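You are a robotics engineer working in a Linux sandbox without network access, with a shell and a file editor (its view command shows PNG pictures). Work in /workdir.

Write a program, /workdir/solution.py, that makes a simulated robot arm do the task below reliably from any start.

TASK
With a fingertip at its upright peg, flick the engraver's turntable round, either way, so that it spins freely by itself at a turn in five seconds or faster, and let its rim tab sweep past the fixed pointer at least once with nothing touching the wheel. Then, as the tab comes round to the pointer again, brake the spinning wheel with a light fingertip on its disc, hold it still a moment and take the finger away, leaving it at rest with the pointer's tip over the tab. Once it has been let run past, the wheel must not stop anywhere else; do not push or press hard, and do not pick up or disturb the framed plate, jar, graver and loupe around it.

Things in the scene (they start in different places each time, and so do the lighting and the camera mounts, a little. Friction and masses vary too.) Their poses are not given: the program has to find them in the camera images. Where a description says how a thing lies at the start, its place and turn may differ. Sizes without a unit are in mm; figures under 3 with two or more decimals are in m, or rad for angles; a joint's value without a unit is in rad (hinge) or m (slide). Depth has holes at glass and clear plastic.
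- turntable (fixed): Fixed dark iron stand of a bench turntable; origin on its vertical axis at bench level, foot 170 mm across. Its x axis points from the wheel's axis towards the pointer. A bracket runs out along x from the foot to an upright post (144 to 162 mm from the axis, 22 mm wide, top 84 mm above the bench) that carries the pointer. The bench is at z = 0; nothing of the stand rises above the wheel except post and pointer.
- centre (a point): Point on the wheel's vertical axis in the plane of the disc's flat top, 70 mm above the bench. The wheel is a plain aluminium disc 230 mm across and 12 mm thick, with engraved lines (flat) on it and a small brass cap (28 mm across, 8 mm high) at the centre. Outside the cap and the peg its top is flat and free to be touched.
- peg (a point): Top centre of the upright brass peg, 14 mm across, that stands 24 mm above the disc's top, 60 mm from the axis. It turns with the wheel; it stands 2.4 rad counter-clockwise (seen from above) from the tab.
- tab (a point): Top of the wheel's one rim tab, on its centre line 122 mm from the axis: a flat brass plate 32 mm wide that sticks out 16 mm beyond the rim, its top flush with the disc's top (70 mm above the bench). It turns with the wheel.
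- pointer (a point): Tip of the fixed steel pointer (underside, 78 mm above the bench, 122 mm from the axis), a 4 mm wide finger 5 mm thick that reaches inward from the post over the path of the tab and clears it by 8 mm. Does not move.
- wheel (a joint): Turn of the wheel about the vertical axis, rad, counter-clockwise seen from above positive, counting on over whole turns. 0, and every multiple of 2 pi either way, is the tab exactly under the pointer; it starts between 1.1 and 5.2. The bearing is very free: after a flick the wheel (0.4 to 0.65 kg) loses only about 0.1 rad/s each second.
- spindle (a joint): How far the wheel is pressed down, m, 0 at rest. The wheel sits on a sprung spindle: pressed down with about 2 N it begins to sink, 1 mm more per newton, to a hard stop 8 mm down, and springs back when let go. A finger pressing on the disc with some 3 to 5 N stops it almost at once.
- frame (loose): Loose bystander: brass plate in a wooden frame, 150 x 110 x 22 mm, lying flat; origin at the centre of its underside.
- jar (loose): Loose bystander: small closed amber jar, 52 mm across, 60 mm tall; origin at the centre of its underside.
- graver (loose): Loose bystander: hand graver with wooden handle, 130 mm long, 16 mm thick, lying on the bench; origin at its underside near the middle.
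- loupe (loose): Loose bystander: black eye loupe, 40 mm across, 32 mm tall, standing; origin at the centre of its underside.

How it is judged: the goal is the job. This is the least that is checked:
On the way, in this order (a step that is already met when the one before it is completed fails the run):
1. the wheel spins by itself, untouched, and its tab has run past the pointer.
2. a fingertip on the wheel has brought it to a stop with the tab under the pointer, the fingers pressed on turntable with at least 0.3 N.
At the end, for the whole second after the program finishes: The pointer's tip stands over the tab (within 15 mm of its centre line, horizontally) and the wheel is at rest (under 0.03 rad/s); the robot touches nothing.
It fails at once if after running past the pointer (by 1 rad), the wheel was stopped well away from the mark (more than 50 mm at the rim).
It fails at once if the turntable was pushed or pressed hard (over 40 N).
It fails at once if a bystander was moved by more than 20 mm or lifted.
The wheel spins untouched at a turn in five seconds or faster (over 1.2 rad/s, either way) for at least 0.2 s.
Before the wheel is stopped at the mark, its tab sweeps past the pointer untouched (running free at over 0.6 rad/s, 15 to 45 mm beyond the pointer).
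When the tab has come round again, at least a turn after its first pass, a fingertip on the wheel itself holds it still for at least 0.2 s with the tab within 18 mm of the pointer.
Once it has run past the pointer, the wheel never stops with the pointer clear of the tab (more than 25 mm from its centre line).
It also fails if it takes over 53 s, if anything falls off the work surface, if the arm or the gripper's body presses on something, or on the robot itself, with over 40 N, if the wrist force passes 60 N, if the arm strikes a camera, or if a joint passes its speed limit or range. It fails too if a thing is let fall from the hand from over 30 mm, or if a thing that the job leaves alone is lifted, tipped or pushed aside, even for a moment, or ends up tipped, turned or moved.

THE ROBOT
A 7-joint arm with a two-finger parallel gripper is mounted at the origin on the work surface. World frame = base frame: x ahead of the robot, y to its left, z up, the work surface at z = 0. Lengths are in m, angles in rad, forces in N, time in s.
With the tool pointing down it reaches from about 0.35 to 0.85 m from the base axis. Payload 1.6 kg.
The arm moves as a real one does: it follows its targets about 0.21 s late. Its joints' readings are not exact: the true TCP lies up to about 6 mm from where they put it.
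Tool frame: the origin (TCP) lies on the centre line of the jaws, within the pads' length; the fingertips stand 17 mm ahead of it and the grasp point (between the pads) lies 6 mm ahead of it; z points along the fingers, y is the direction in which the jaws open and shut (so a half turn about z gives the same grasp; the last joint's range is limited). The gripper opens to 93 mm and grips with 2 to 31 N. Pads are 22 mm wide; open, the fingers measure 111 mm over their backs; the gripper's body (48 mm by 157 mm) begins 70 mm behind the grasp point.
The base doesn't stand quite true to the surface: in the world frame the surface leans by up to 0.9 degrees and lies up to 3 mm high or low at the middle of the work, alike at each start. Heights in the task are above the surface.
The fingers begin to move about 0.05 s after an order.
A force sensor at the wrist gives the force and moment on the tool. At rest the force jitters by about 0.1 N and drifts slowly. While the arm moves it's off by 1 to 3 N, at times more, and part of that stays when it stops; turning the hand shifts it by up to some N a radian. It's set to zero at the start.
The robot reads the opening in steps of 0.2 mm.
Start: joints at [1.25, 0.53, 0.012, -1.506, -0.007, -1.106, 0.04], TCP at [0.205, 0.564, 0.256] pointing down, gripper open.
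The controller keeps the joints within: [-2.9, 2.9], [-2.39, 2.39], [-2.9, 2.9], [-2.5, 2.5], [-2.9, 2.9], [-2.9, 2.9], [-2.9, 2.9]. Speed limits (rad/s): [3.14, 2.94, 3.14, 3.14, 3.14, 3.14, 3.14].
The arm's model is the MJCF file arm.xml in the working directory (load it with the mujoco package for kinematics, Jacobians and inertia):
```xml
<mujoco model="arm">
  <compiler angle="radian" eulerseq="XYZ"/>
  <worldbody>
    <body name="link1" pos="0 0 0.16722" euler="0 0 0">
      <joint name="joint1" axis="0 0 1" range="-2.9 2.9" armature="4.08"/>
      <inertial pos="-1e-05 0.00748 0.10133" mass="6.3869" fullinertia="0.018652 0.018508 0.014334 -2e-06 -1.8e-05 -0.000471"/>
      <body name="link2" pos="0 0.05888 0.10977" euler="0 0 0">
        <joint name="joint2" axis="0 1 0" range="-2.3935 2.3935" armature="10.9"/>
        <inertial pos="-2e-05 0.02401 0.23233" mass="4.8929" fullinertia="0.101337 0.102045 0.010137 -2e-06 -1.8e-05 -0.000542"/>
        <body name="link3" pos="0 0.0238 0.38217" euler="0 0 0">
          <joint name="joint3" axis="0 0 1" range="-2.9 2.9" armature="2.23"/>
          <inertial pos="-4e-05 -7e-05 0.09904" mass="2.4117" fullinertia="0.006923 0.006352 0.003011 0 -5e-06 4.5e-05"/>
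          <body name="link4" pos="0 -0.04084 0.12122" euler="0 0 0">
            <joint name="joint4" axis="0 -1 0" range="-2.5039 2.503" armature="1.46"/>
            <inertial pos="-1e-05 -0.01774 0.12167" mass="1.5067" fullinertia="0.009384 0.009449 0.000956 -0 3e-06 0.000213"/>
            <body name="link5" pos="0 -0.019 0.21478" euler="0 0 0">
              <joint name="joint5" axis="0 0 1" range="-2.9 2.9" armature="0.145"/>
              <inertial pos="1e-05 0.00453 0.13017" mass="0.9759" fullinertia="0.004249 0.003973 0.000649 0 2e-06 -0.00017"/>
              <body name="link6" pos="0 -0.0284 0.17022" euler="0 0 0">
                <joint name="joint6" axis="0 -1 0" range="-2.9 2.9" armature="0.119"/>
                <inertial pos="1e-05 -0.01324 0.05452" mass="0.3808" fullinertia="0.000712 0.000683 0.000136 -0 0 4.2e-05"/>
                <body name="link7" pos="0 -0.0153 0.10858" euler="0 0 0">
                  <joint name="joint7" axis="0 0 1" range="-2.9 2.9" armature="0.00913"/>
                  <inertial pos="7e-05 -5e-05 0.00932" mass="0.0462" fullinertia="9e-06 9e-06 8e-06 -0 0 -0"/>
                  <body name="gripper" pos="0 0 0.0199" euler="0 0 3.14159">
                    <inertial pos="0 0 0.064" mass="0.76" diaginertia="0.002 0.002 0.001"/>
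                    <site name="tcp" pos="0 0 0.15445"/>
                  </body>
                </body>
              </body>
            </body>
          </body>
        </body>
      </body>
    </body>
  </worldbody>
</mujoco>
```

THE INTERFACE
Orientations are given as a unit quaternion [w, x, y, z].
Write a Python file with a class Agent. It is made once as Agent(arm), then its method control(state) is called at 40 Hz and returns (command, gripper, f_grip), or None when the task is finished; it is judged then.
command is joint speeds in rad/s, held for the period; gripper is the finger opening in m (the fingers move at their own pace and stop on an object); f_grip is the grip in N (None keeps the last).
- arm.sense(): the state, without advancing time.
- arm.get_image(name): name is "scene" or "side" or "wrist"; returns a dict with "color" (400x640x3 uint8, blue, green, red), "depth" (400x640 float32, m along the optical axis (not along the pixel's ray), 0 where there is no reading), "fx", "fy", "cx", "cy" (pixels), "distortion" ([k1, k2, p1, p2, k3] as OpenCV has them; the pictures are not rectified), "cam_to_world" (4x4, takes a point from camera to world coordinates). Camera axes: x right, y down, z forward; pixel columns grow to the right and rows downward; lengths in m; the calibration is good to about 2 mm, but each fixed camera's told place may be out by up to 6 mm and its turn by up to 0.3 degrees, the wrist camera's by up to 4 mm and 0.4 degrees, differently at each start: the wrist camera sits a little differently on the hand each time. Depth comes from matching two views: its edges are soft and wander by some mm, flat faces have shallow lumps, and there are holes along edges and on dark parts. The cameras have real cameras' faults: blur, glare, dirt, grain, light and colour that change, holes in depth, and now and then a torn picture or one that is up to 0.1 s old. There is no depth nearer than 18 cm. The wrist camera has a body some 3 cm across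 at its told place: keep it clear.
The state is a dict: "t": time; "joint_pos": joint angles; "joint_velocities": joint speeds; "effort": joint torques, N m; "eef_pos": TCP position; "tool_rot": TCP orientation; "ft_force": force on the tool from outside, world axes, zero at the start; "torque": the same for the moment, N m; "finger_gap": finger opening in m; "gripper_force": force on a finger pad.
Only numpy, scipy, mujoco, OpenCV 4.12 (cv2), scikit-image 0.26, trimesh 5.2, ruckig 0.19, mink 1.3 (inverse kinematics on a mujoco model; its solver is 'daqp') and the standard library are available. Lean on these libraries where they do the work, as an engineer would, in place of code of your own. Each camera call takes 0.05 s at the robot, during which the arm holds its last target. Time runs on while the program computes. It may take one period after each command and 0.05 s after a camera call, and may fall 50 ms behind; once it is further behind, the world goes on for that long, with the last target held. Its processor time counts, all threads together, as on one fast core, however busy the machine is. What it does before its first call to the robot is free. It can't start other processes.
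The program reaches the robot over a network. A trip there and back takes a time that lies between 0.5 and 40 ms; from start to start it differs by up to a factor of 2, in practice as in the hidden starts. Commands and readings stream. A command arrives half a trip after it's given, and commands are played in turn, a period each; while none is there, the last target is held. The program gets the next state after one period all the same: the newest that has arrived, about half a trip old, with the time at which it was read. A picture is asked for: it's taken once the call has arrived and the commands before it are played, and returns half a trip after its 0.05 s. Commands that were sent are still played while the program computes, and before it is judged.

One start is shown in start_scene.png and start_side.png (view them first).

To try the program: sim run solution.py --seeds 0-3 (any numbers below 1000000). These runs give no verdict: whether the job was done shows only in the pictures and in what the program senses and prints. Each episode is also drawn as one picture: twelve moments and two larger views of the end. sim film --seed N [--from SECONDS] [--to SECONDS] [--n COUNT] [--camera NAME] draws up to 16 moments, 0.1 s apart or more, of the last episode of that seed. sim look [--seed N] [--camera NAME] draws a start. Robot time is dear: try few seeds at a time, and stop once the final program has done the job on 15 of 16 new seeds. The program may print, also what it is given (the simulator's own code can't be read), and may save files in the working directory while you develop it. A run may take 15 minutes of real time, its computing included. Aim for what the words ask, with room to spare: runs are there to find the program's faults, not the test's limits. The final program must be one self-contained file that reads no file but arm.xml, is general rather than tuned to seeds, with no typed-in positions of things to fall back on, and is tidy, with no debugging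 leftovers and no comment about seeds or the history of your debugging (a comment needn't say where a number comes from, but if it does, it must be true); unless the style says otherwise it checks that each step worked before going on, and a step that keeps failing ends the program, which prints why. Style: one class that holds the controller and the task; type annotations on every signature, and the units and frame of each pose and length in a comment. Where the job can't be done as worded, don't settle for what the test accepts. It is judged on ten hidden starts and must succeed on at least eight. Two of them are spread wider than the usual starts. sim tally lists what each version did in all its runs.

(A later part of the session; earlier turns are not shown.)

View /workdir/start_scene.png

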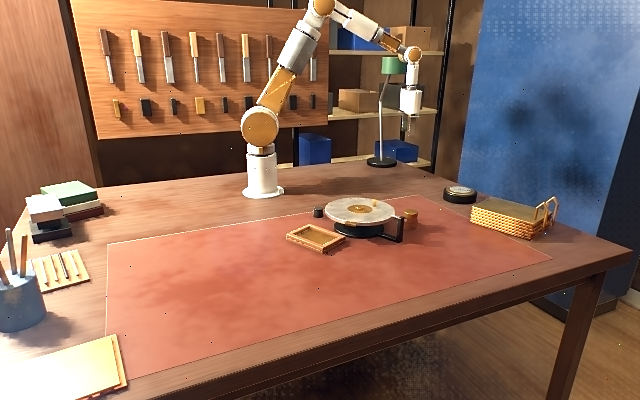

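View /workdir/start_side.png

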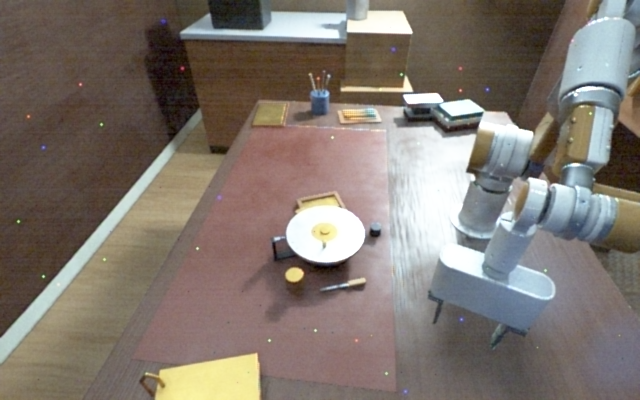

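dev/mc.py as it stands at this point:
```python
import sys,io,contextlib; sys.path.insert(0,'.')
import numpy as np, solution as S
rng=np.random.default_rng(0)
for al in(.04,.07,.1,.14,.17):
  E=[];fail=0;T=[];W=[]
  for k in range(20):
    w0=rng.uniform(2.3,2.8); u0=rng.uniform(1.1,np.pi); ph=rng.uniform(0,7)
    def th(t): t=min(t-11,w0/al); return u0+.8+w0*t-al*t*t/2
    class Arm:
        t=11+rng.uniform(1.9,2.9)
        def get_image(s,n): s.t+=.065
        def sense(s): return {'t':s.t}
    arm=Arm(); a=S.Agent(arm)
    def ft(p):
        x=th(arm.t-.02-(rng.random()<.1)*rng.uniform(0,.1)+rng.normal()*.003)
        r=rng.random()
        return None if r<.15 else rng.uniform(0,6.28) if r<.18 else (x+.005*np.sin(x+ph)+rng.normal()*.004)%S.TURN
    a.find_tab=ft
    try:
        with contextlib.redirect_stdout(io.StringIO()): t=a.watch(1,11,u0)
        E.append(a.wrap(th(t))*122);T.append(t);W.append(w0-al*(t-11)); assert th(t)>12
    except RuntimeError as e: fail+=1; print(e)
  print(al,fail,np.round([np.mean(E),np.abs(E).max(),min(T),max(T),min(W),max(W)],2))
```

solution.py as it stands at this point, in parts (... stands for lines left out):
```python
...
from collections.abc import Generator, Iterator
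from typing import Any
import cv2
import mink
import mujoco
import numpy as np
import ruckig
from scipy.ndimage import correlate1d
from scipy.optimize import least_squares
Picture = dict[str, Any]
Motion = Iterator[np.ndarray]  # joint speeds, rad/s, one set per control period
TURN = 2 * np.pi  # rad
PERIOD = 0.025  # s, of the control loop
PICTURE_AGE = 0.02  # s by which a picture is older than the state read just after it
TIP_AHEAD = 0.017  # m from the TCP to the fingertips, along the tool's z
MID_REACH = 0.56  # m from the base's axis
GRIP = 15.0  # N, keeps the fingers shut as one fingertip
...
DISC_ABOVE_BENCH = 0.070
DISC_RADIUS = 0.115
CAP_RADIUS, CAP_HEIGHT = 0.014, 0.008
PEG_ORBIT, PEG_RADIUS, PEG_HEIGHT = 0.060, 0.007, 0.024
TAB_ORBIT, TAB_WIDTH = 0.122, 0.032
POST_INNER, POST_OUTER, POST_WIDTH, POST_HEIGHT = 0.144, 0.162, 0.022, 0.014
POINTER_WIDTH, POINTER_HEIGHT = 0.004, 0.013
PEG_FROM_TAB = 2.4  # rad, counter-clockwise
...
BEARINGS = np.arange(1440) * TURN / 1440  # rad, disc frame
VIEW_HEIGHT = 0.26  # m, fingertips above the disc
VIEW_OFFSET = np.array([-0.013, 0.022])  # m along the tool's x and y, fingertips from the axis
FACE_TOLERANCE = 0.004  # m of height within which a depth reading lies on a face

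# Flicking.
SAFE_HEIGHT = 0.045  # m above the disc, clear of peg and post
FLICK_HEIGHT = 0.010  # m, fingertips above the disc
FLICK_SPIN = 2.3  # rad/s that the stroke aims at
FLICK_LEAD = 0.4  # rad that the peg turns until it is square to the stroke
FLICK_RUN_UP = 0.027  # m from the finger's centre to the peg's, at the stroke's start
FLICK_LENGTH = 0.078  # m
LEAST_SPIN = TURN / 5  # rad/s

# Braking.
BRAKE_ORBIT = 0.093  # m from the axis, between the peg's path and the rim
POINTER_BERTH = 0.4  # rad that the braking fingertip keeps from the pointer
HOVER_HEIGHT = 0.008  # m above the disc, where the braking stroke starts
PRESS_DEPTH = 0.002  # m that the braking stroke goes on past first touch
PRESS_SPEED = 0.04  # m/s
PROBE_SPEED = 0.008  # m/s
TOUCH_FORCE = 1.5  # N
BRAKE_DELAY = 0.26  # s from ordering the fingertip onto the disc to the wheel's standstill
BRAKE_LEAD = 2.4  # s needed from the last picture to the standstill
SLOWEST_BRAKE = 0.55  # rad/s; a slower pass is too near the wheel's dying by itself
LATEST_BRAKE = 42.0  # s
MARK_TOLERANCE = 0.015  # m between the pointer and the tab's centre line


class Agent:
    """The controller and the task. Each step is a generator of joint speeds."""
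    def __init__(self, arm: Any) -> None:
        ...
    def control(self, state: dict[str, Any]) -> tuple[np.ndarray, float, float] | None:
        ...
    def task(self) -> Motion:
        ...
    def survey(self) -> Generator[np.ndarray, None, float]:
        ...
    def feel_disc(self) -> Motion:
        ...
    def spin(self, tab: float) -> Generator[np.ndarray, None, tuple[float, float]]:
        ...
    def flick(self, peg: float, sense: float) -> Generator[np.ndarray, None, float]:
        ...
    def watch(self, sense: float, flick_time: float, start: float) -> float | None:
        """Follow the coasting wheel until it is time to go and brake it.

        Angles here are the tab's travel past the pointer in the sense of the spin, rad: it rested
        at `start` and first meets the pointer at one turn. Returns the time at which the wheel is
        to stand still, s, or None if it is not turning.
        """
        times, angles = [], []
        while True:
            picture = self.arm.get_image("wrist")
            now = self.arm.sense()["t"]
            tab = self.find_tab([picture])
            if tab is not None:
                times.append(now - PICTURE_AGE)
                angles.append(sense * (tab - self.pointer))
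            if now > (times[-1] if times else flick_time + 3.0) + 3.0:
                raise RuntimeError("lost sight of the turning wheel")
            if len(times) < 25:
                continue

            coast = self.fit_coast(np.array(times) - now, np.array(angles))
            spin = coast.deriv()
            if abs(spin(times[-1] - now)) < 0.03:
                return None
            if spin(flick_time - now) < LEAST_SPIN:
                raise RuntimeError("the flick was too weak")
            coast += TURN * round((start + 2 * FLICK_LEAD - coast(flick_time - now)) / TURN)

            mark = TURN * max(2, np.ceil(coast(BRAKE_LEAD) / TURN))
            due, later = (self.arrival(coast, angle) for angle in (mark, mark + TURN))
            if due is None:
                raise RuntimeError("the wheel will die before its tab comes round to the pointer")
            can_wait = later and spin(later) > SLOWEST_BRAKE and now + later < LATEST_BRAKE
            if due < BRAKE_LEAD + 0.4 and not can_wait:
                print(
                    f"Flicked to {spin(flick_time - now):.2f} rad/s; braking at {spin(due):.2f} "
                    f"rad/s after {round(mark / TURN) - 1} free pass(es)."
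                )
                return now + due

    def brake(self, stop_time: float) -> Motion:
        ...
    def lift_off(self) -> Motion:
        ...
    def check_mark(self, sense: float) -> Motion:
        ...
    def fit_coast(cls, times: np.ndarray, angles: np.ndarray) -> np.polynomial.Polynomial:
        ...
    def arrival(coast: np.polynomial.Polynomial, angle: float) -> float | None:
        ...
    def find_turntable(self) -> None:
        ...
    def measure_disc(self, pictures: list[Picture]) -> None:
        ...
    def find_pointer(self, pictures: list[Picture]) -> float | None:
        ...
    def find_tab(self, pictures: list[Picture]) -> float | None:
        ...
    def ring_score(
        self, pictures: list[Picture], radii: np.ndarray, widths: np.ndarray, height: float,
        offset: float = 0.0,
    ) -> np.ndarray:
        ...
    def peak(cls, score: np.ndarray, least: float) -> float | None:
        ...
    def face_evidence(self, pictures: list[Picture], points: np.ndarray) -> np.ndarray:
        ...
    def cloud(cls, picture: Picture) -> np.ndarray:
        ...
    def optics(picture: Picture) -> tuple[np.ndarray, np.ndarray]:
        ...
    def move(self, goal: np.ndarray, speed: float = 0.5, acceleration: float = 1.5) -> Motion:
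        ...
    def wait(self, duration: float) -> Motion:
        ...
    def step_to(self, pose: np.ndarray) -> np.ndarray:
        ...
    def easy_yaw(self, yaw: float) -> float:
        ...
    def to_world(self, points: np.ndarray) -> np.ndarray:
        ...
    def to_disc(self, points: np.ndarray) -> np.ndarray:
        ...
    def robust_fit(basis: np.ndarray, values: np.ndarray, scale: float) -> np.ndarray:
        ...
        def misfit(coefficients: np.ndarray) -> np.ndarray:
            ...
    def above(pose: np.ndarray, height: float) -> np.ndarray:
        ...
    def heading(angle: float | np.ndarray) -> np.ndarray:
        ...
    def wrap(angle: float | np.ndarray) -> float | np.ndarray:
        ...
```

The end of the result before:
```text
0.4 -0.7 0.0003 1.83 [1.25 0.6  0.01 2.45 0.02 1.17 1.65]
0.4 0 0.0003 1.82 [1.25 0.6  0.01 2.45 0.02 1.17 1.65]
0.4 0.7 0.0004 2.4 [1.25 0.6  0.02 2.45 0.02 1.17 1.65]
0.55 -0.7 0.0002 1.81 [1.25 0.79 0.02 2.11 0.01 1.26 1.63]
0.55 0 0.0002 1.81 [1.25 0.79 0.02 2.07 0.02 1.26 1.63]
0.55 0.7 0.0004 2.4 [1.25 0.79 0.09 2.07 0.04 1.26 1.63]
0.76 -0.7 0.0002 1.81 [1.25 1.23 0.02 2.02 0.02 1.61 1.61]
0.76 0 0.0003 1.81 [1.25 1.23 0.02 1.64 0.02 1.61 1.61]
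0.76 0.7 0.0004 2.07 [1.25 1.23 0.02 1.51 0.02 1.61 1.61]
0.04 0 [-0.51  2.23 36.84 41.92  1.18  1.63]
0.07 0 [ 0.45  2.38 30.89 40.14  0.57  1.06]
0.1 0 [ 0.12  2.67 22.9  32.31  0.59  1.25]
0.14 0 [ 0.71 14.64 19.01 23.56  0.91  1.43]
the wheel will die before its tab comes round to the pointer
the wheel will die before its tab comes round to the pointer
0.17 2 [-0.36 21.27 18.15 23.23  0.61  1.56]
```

```bash
cd /workdir; sed -i 's/^FLICK_SPIN = 2.3 /FLICK_SPIN = 2.45 /; s/^BRAKE_LEAD = 2.4 /BRAKE_LEAD = 2.1 /; s/BRAKE_LEAD + 0.4/BRAKE_LEAD + 0.3/; s/^SLOWEST_BRAKE = 0.55 /SLOWEST_BRAKE = 0.5 /' solution.py
sed -i 's/uniform(2.3,2.8)/uniform(2.45,2.95)/' dev/mc.py; OMP_NUM_THREADS=1 python dev/mc.py; cat solution.py | sed -n 1,260p
```

```bash
cd /workdir; sim run solution.py --seeds 100-105
```

```text
0.04 0 [-0.25  1.64 38.12 41.89  1.32  1.85]
0.07 0 [ 0.19  3.12 34.98 41.79  0.52  1.14]
0.1 0 [ 0.46  2.81 23.48 32.98  0.51  1.23]
0.14 0 [ 1.    9.32 18.75 26.85  0.54  1.49]
the wheel will die before its tab comes round to the pointer
the wheel will die before its tab comes round to the pointer
0.17 2 [-0.32  8.4  18.31 23.71  0.63  1.56]
"""Flick an engraver's turntable, let it coast, and brake it with its tab under the pointer.

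The fixed cameras find the turntable and the wrist camera measures it from above. The closed
fingers feel for the disc's height, then flick the peg. While the wheel coasts, the wrist camera
follows tab and peg; a fit of angle against time says when the fingertip has to land on the disc.

Units are m, rad, s and N. "World" is the robot's base frame. A "pose" is [x, y, z, yaw]: the
fingertips' position in the world with the tool pointing down, and the world heading of the tool's
x axis. The "disc frame" has its origin at the centre of the disc's top, z along the disc's normal
and x as near the world's x as that allows; a "bearing" is an angle about its z, from its x.
"""
from collections.abc import Generator, Iterator
from typing import Any

import cv2
import mink
import mujoco
import numpy as np
import ruckig
from scipy.ndimage import correlate1d
from scipy.optimize import least_squares

Picture = dict[str, Any]
Motion = Iterator[np.ndarray]  # joint speeds, rad/s, one set per control period

TURN = 2 * np.pi  # rad
PERIOD = 0.025  # s, of the control loop
PICTURE_AGE = 0.02  # s by which a picture is older than the state read just after it
TIP_AHEAD = 0.017  # m from the TCP to the fingertips, along the tool's z
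MID_REACH = 0.56  # m from the base's axis
GRIP = 15.0  # N, keeps the fingers shut as one fingertip

# The turntable, m: radii from its axis, heights above the disc's top.
DISC_ABOVE_BENCH = 0.070
DISC_RADIUS = 0.115
CAP_RADIUS, CAP_HEIGHT = 0.014, 0.008
PEG_ORBIT, PEG_RADIUS, PEG_HEIGHT = 0.060, 0.007, 0.024
TAB_ORBIT, TAB_WIDTH = 0.122, 0.032
POST_INNER, POST_OUTER, POST_WIDTH, POST_HEIGHT = 0.144, 0.162, 0.022, 0.014
POINTER_WIDTH, POINTER_HEIGHT = 0.004, 0.013
PEG_FROM_TAB = 2.4  # rad, counter-clockwise

# Looking.
BEARINGS = np.arange(1440) * TURN / 1440  # rad, disc frame
VIEW_HEIGHT = 0.26  # m, fingertips above the disc
VIEW_OFFSET = np.array([-0.013, 0.022])  # m along the tool's x and y, fingertips from the axis
FACE_TOLERANCE = 0.004  # m of height within which a depth reading lies on a face

# Flicking.
SAFE_HEIGHT = 0.045  # m above the disc, clear of peg and post
FLICK_HEIGHT = 0.010  # m, fingertips above the disc
FLICK_SPIN = 2.45  # rad/s that the stroke aims at
FLICK_LEAD = 0.4  # rad that the peg turns until it is square to the stroke
FLICK_RUN_UP = 0.027  # m from the finger's centre to the peg's, at the stroke's start
FLICK_LENGTH = 0.078  # m
LEAST_SPIN = TURN / 5  # rad/s

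# Braking.
BRAKE_ORBIT = 0.093  # m from the axis, between the peg's path and the rim
POINTER_BERTH = 0.4  # rad that the braking fingertip keeps from the pointer
HOVER_HEIGHT = 0.008  # m above the disc, where the braking stroke starts
PRESS_DEPTH = 0.002  # m that the braking stroke goes on past first touch
PRESS_SPEED = 0.04  # m/s
PROBE_SPEED = 0.008  # m/s
TOUCH_FORCE = 1.5  # N
BRAKE_DELAY = 0.26  # s from ordering the fingertip onto the disc to the wheel's standstill
BRAKE_LEAD = 2.1  # s needed from the last picture to the standstill
SLOWEST_BRAKE = 0.5  # rad/s; a slower pass is too near the wheel's dying by itself
LATEST_BRAKE = 42.0  # s
MARK_TOLERANCE = 0.015  # m between the pointer and the tab's centre line


class Agent:
    """The controller and the task. Each step is a generator of joint speeds."""

    def __init__(self, arm: Any) -> None:
        self.arm = arm
        model = mujoco.MjModel.from_xml_path("arm.xml")
        self.joints = mink.Configuration(model)  # the joint targets ordered so far
        self.reach = mink.FrameTask("tcp", "site", position_cost=1.0, orientation_cost=1.0)
        # Holding joint 3 near its start keeps the elbow upright.
        self.posture = mink.PostureTask(model, cost=[1e-4, 1e-3, 1e-2, 1e-3, 1e-3, 1e-3, 1e-4])
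        self.limits = [
            mink.ConfigurationLimit(model, min_distance_from_limits=0.05),
            mink.VelocityLimit(model, {model.joint(i).name: 2.4 for i in range(model.njnt)}),
        ]
        self.state: dict[str, Any] = {}
        self.pose = np.zeros(4)  # the pose ordered so far, world
        self.view = np.zeros(4)  # the pose from which the wheel is watched, world
        self.centre = np.zeros(3)  # m, origin of the disc frame in the world
        self.axes = np.eye(3)  # columns: the disc frame's axes in the world
        self.pointer = 0.0  # rad, the pointer's bearing
        self.spot = np.zeros(4)  # the pose at which the fingertip just touches the disc, world
        self.steps = self.task()

    def control(self, state: dict[str, Any]) -> tuple[np.ndarray, float, float] | None:
        self.state = state
        try:
            speeds = next(self.steps, None)
        except RuntimeError as error:
            print(f"Giving up: {error}")
            return None
        return None if speeds is None else (speeds, 0.0, GRIP)

    # ------------------------------------------------------------------ the task

    def task(self) -> Motion:
        self.joints.update(self.state["joint_pos"])
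        self.posture.set_target(self.state["joint_pos"])
        tcp = self.joints.get_transform_frame_to_world("tcp", "site").as_matrix()
        self.pose = np.r_[tcp[:3, 3] - [0, 0, TIP_AHEAD], np.arctan2(tcp[1, 0], tcp[0, 0])]

        self.find_turntable()
        tab = yield from self.survey()
        yield from self.feel_disc()
        sense, stop_time = yield from self.spin(tab)
        yield from self.brake(stop_time)
        yield from self.check_mark(sense)

    def survey(self) -> Generator[np.ndarray, None, float]:
        """Measure the turntable from above; return the tab's bearing, rad."""
        for _ in range(3):
            # With the pointer to one side of the picture, the fingers do not hide it.
            yaw = self.easy_yaw(self.pointer + np.pi / 2)
            along_x, along_y = self.heading(yaw), self.heading(yaw - np.pi / 2)
            place = self.centre + VIEW_OFFSET @ [along_x, along_y] + [0, 0, VIEW_HEIGHT]
            self.view = np.r_[place, yaw]
            yield from self.move(self.view)
            yield from self.wait(0.6)
            pictures = [self.arm.get_image("wrist") for _ in range(4)]
            self.measure_disc(pictures)
            pointer, tab = self.find_pointer(pictures), self.find_tab(pictures)
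            self.pointer = self.pointer + np.pi / 3 if pointer is None else pointer
            if pointer is not None and tab is not None and abs(np.cos(pointer - yaw)) < 0.6:
                return tab
        raise RuntimeError("the wrist camera cannot make out the pointer and the tab")

    def feel_disc(self) -> Motion:
        """Touch the resting disc where it will be braked, and keep that pose."""
        # Near the line from the base to the axis, the arm's sway hardly turns the wheel.
        outward = np.arctan2(self.centre[1], self.centre[0])
        bearing = outward + np.pi * (np.linalg.norm(self.centre[:2]) > MID_REACH)
        gap = self.wrap(bearing - self.pointer)
        bearing = self.pointer + np.copysign(max(abs(gap), POINTER_BERTH), gap)
        self.spot = np.r_[self.to_world(BRAKE_ORBIT * self.heading(bearing)), self.view[3]]
        yield from self.move(self.above(self.spot, SAFE_HEIGHT))
        yield from self.move(self.above(self.spot, 0.012))
        yield from self.wait(0.5)
        forces = []
        while self.pose[2] > self.spot[2] - 0.015:
            forces.append(self.state["ft_force"][2])
            touching = np.median(forces[-20:]) + TOUCH_FORCE
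            if min(forces[-2:]) > touching:
                height = self.state["eef_pos"][2] - TIP_AHEAD
                yield from self.wait(0.4)
                if self.state["ft_force"][2] > touching:  # a real touch lasts
                    self.spot[2] = height
                    yield from self.lift_off()
                    return
            yield self.step_to(self.above(self.pose, -PROBE_SPEED * PERIOD))
        yield from self.lift_off()
        raise RuntimeError("the fingertip did not feel the disc where the camera saw it")

    def spin(self, tab: float) -> Generator[np.ndarray, None, tuple[float, float]]:
        """Flick the wheel and watch it; return its sense (+1 counter-clockwise) and stop time, s."""
        for _ in range(2):
            # The long way round, the finger is well clear before the tab first meets the pointer.
            sense = 1.0 if self.wrap(tab - self.pointer) > 0 else -1.0
            flick_time = yield from self.flick(tab + PEG_FROM_TAB, sense)
            yield from self.move(self.view)
            yield from self.wait(0.5)
            stop_time = self.watch(sense, flick_time, abs(self.wrap(tab - self.pointer)))
            if stop_time is not None:
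                return sense, stop_time
            print("The wheel is not turning; flicking again.")
            tab = yield from self.survey()
        raise RuntimeError("the flick does not set the wheel spinning")

    def flick(self, peg: float, sense: float) -> Generator[np.ndarray, None, float]:
        """Drive the peg (a bearing, rad) with the flat of a finger; return when it leaves, s."""
        course = peg + sense * (FLICK_LEAD + np.pi / 2)
        start = PEG_ORBIT * self.heading(peg) - FLICK_RUN_UP * self.heading(course)
        start += 0.002 * self.heading(peg + sense * FLICK_LEAD)  # m: the peg swings outward
        lift = self.spot[2] - self.to_world(self.to_disc(self.spot[:3]) * [1, 1, 0])[2]
        yaw = self.easy_yaw(course + np.pi / 2)
        first, last = (
            self.above(np.r_[self.to_world(point), yaw], lift + FLICK_HEIGHT)
            for point in (start, start + FLICK_LENGTH * self.heading(course))
        )
        yield from self.move(self.above(first, SAFE_HEIGHT - FLICK_HEIGHT))
        yield from self.wait(0.2)
        yield from self.move(first)
        yield from self.wait(0.2)
        yield from self.move(last, speed=FLICK_SPIN * PEG_ORBIT, acceleration=0.8)
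        flick_time = self.state["t"]
        yield from self.move(self.above(last, SAFE_HEIGHT))
        return flick_time

    def watch(self, sense: float, flick_time: float, start: float) -> float | None:
        """Follow the coasting wheel until it is time to go and brake it.

        Angles here are the tab's travel past the pointer in the sense of the spin, rad: it rested
        at `start` and first meets the pointer at one turn. Returns the time at which the wheel is
        to stand still, s, or None if it is not turning.
        """
        times, angles = [], []
        while True:
            picture = self.arm.get_image("wrist")
            now = self.arm.sense()["t"]
            tab = self.find_tab([picture])
            if tab is not None:
                times.append(now - PICTURE_AGE)
                angles.append(sense * (tab - self.pointer))
            if now > (times[-1] if times else flick_time + 3.0) + 3.0:
                raise RuntimeError("lost sight of the turning wheel")
            if len(times) < 25:
                continue

            coast = self.fit_coast(np.array(times) - now, np.array(angles))
            spin = coast.deriv()
            if abs(spin(times[-1] - now)) < 0.03:
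                return None
            if spin(flick_time - now) < LEAST_SPIN:
                raise RuntimeError("the flick was too weak")
            coast += TURN * round((start + 2 * FLICK_LEAD - coast(flick_time - now)) / TURN)

            mark = TURN * max(2, np.ceil(coast(BRAKE_LEAD) / TURN))
            due, later = (self.arrival(coast, angle) for angle in (mark, mark + TURN))
            if due is None:
                raise RuntimeError("the wheel will die before its tab comes round to the pointer")
            can_wait = later and spin(later) > SLOWEST_BRAKE and now + later < LATEST_BRAKE
            if due < BRAKE_LEAD + 0.3 and not can_wait:
                print(
                    f"Flicked to {spin(flick_time - now):.2f} rad/s; braking at {spin(due):.2f} "
                    f"rad/s after {round(mark / TURN) - 1} free pass(es)."
                )
                return now + due

    def brake(self, stop_time: float) -> Motion:
        """Land the fingertip on the disc at stop_time (s), hold the wheel still, and lift off."""
        yield from self.move(self.above(self.spot, SAFE_HEIGHT))
        yield from self.move(self.above(self.spot, HOVER_HEIGHT))
        forces = []
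        while self.pose[2] > self.spot[2] - PRESS_DEPTH + 1e-6:
            height = PRESS_SPEED * (stop_time - BRAKE_DELAY - self.state["t"])
            height = max(height, self.pose[2] - self.spot[2] - 2 * PRESS_SPEED * PERIOD)
            forces.append(self.state["ft_force"][2])
            yield self.step_to(self.above(self.spot, np.clip(height, -PRESS_DEPTH, HOVER_HEIGHT)))
        yield from self.wait(1.0)
        press = self.state["ft_force"][2] - np.median(forces[-8:])
        yield from self.lift_off()
        if press < TOUCH_FORCE:
            raise RuntimeError("the braking stroke did not reach the disc")
        print(f"Held the wheel with {press:.1f} N.")

    def lift_off(self) -> Motion:
        """Leave the disc slowly, so as not to turn it, and rise clear of the peg."""
        yield from self.move(self.above(self.spot, HOVER_HEIGHT), speed=0.02)
        yield from self.move(self.above(self.spot, SAFE_HEIGHT))
```

```text
seed 100: ran (44.14 s, 0.31 s of it while the program computed)
  peaks (forces smoothed over 0.04 s; joint_speed as a share of its limit): {'wrist_N': 4.79, 'joint_speed': 0.43}
  printed:
    Flicked to 2.73 rad/s; braking at 0.72 rad/s after 7 free pass(es).
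    Held the wheel with 3.1 N.
    Done: the tab rests +0.7 mm past the pointer.
seed 101: ran (35.67 s, 0.35 s of it while the program computed)
  peaks (forces smoothed over 0.04 s; joint_speed as a share of its limit): {'wrist_N': 4.17, 'joint_speed': 0.38}
  printed:
    Flicked to 2.70 rad/s; braking at 0.87 rad/s after 5 free pass(es).
    Held the wheel with 3.8 N.
    Done: the tab rests +1.8 mm past the pointer.
seed 102: ran (33.22 s, 0.23 s of it while the program computed)
  peaks (forces smoothed over 0.04 s; joint_speed as a share of its limit): {'wrist_N': 4.32, 'joint_speed': 0.57}
  printed:
    Flicked to 2.58 rad/s; braking at 0.84 rad/s after 4 free pass(es).
    Held the wheel with 3.5 N.
    Done: the tab rests +1.7 mm past the pointer.
seed 103: ran (39.57 s, 0.35 s of it while the program computed)
  peaks (forces smoothed over 0.04 s; joint_speed as a share of its limit): {'wrist_N': 4.83, 'joint_speed': 0.61}
  printed:
    Flicked to 3.11 rad/s; braking at 0.53 rad/s after 6 free pass(es).
    Held the wheel with 4.4 N.
    Done: the tab rests -0.9 mm past the pointer.
seed 104: ran (35.03 s, 0.22 s of it while the program computed)
  peaks (forces smoothed over 0.04 s; joint_speed as a share of its limit): {'wrist_N': 5.11, 'joint_speed': 0.52}
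  printed:
    Flicked to 3.06 rad/s; braking at 1.19 rad/s after 6 free pass(es).
    Held the wheel with 3.6 N.
    Done: the tab rests +1.8 mm past the pointer.
seed 105: ran (41.73 s, 0.27 s of it while the program computed)
  peaks (forces smoothed over 0.04 s; joint_speed as a share of its limit): {'wrist_N': 5.66, 'joint_speed': 0.58}
  printed:
    Flicked to 2.90 rad/s; braking at 0.78 rad/s after 7 free pass(es).
    Held the wheel with 3.4 N.
    Done: the tab rests +0.2 mm past the pointer.
seed 100 drawn, picture: /workdir/pics/film_24_100.png
seed 101 drawn, picture: /workdir/pics/film_24_101.png
seed 102 drawn, picture: /workdir/pics/film_24_102.png
seed 103 drawn, picture: /workdir/pics/film_24_103.png
seed 104 drawn, picture: /workdir/pics/film_24_104.png
seed 105 drawn, picture: /workdir/pics/film_24_105.png
6 run
```

```bash
cd /workdir; sim run solution.py --seeds 106-115 | grep -v drawn; python - <<'E'
import cv2,glob,numpy as np,os
a=[];b=[]
for s in range(100,116):
    im=cv2.imread(max(glob.glob(f'pics/film_*_{s}.png'),key=os.path.getmtime))
    c=im[690:1010,80:530].copy(); cv2.putText(c,str(s),(5,25),0,.8,(0,255,255),2); a.append(c)
    b.append(cv2.resize(np.hstack([im[90:190,70:230],im[540:640,970:1130]]),None,fx=1.5,fy=1.5,interpolation=cv2.INTER_CUBIC))
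for n,x in(('a',a),('b',b)): cv2.imwrite(f'pics/{n}.png',np.vstack([np.hstack(x[i:i+4]) for i in range(0,16,4)]))
E
sim tally
```

View /workdir/pics/a.png

View /workdir/pics/b.png

```text
seed 106: ran (40.88 s, 0.41 s of it while the program computed)
  peaks (forces smoothed over 0.04 s; joint_speed as a share of its limit): {'wrist_N': 5.26, 'joint_speed': 0.57}
  printed:
    Flicked to 2.96 rad/s; braking at 0.65 rad/s after 6 free pass(es).
    Held the wheel with 4.3 N.
    Done: the tab rests -0.4 mm past the pointer.
seed 107: ran (44.73 s, 0.34 s of it while the program computed)
  peaks (forces smoothed over 0.04 s; joint_speed as a share of its limit): {'wrist_N': 5.22, 'joint_speed': 0.63}
  printed:
    Flicked to 2.69 rad/s; braking at 0.65 rad/s after 7 free pass(es).
    Held the wheel with 4.0 N.
    Done: the tab rests -2.0 mm past the pointer.
seed 108: ran (41.64 s, 0.41 s of it while the program computed)
  peaks (forces smoothed over 0.04 s; joint_speed as a share of its limit): {'wrist_N': 4.26, 'joint_speed': 0.34}
  printed:
    Flicked to 2.69 rad/s; braking at 0.52 rad/s after 6 free pass(es).
    Held the wheel with 3.4 N.
    Done: the tab rests +1.7 mm past the pointer.
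seed 109: ran (33.01 s, 0.22 s of it while the program computed)
  peaks (forces smoothed over 0.04 s; joint_speed as a share of its limit): {'wrist_N': 4.37, 'joint_speed': 0.56}
  printed:
    Flicked to 2.61 rad/s; braking at 0.87 rad/s after 4 free pass(es).
    Held the wheel with 4.1 N.
    Done: the tab rests +1.6 mm past the pointer.
seed 110: ran (44.98 s, 0.21 s of it while the program computed)
  peaks (forces smoothed over 0.04 s; joint_speed as a share of its limit): {'wrist_N': 5.05, 'joint_speed': 0.36}
  printed:
    Flicked to 2.72 rad/s; braking at 0.57 rad/s after 7 free pass(es).
    Held the wheel with 3.2 N.
    Done: the tab rests -2.1 mm past the pointer.
seed 111: ran (40.95 s, 0.18 s of it while the program computed)
  peaks (forces smoothed over 0.04 s; joint_speed as a share of its limit): {'wrist_N': 4.87, 'joint_speed': 0.64}
  printed:
    Flicked to 2.76 rad/s; braking at 0.66 rad/s after 6 free pass(es).
    Held the wheel with 3.4 N.
    Done: the tab rests -1.1 mm past the pointer.
seed 112: ran (33.28 s, 0.17 s of it while the program computed)
  peaks (forces smoothed over 0.04 s; joint_speed as a share of its limit): {'wrist_N': 5.33, 'joint_speed': 0.58}
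  printed:
    Flicked to 2.58 rad/s; braking at 1.05 rad/s after 4 free pass(es).
    Held the wheel with 4.4 N.
    Done: the tab rests -0.8 mm past the pointer.
seed 113: ran (34.03 s, 0.17 s of it while the program computed)
  peaks (forces smoothed over 0.04 s; joint_speed as a share of its limit): {'wrist_N': 5.4, 'joint_speed': 0.56}
  printed:
    Flicked to 2.85 rad/s; braking at 1.03 rad/s after 5 free pass(es).
    Held the wheel with 4.5 N.
    Done: the tab rests +2.0 mm past the pointer.
seed 114: ran (43.34 s, 0.17 s of it while the program computed)
  peaks (forces smoothed over 0.04 s; joint_speed as a share of its limit): {'wrist_N': 6.12, 'joint_speed': 0.46}
  printed:
    Flicked to 2.98 rad/s; braking at 0.93 rad/s after 8 free pass(es).
    Held the wheel with 2.6 N.
    Done: the tab rests +2.4 mm past the pointer.
seed 115: ran (36.73 s, 0.16 s of it while the program computed)
  peaks (forces smoothed over 0.04 s; joint_speed as a share of its limit): {'wrist_N': 4.93, 'joint_speed': 0.53}
  printed:
    Flicked to 2.66 rad/s; braking at 0.72 rad/s after 5 free pass(es).
    Held the wheel with 3.8 N.
    Done: the tab rests +0.5 mm past the pointer.
10 run
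version 1, dev/grab.py: 4 runs, on seeds 0-3; peak wrist force 0 N, highest fall 0 mm, largest shift of a thing to be left alone 0 mm
version 2, dev/look.py: 6 runs, on seeds 0-5; peak wrist force 1 N, highest fall 0 mm, largest shift of a thing to be left alone 0 mm
version 3, dev/t.py: 2 runs, on seeds 0-1; peak wrist force 4 N, highest fall 0 mm, largest shift of a thing to be left alone 0 mm
version 4, dev/t.py: 6 runs, on seeds 2-7; peak wrist force 7 N, highest fall 0 mm, largest shift of a thing to be left alone 0 mm
version 5, solution.py as it stands: 16 runs, on seeds 100-115; peak wrist force 6 N, highest fall 0 mm, largest shift of a thing to be left alone 0 mm
```

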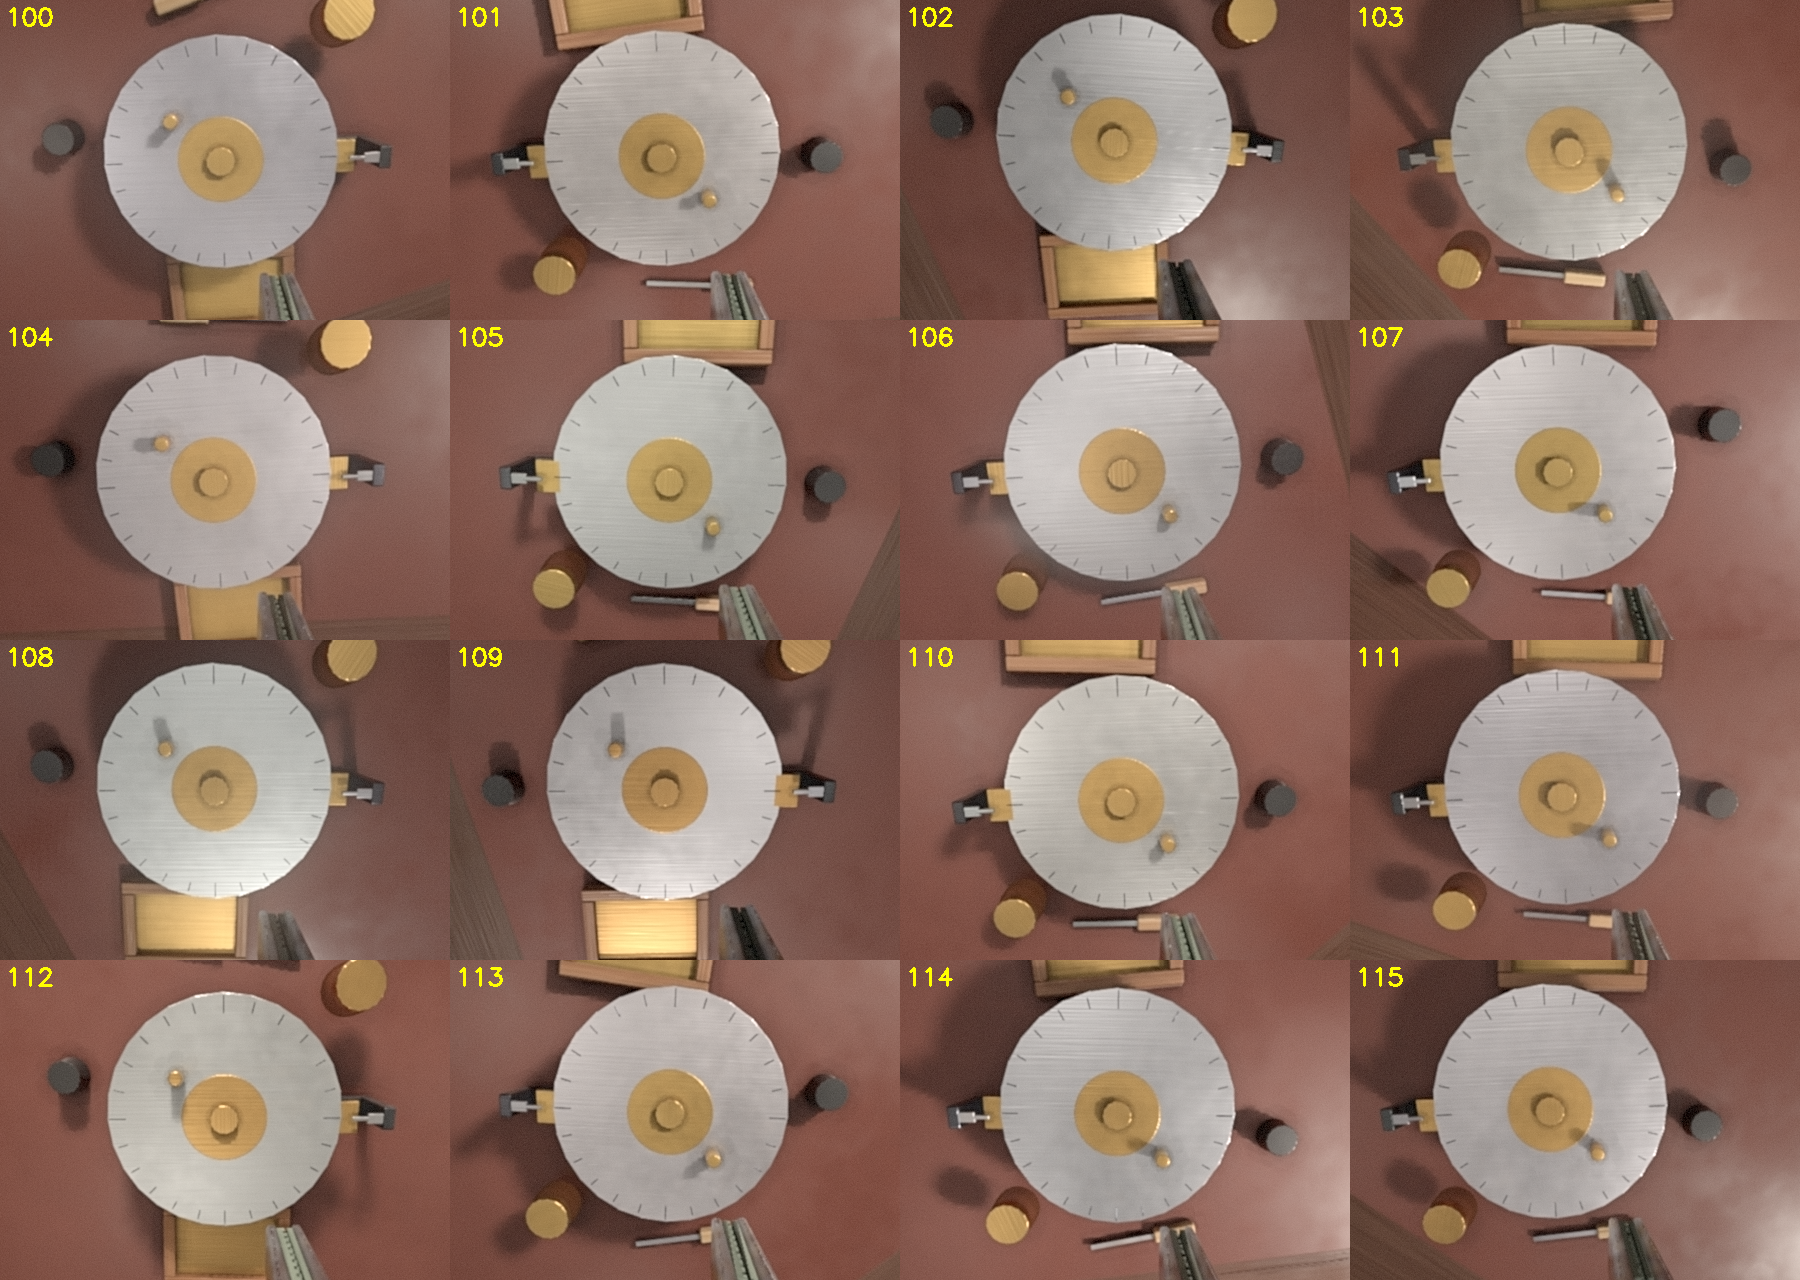

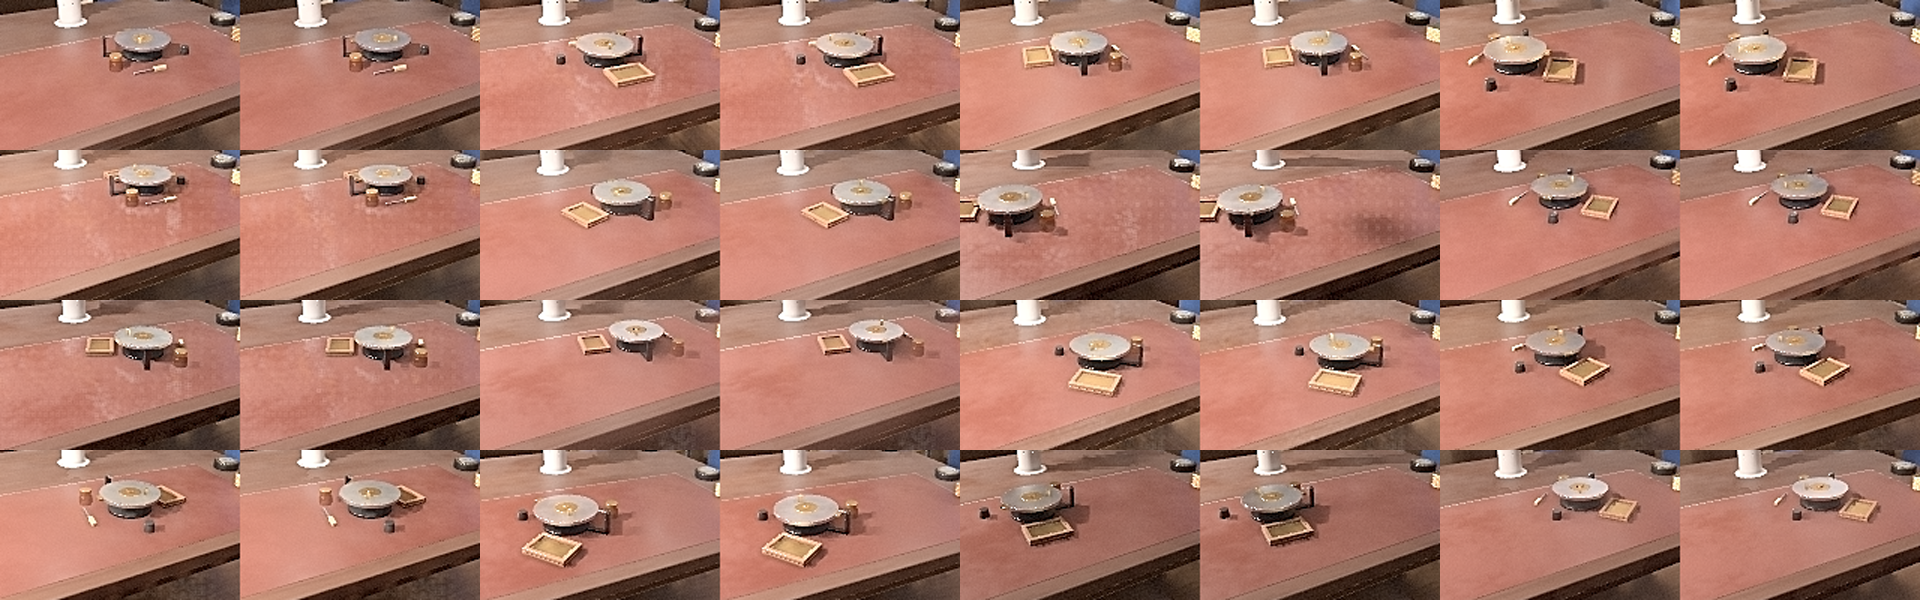

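```bash
cd /workdir; sim film --seed 114 --from 36.9 --to 39.3 --n 12 --camera wrist; rm -rf __pycache__; grep -n -i "seed\|debug\|lambda" solution.py
```

View /workdir/pics/part_114_0.png

```text
picture: /workdir/pics/part_1_114.png
```

```text
The path /workdir/pics/part_114_0.png does not exist. Please provide a valid path.
```

View /workdir/pics/part_1_114.png

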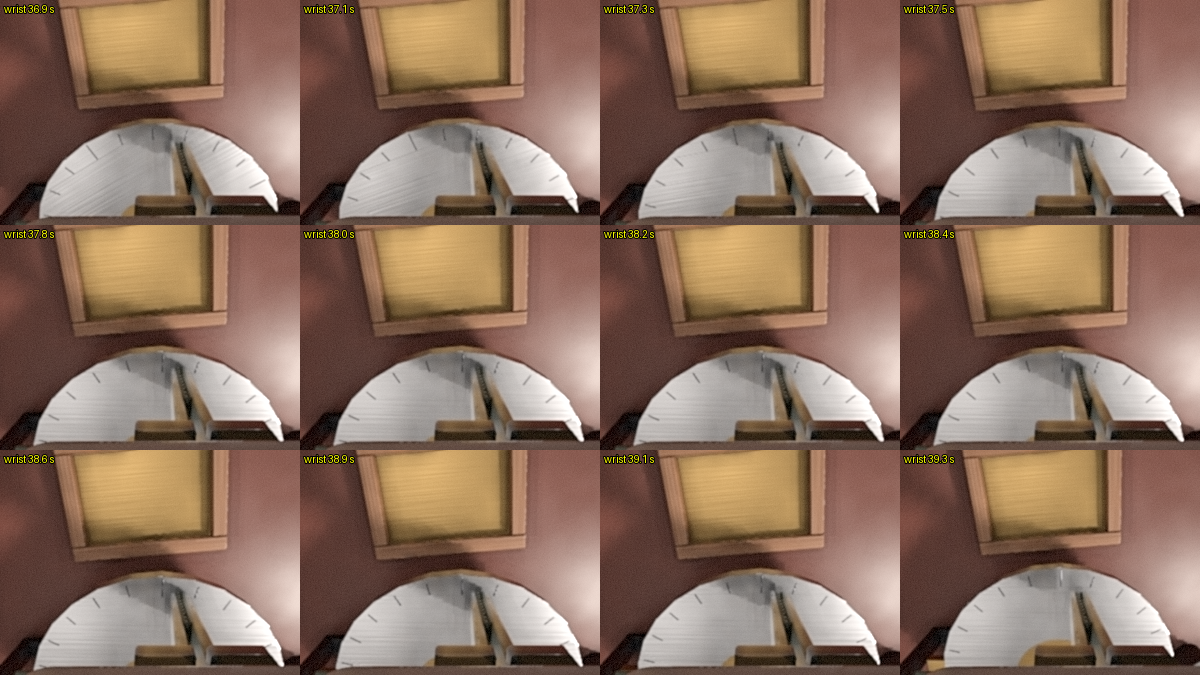

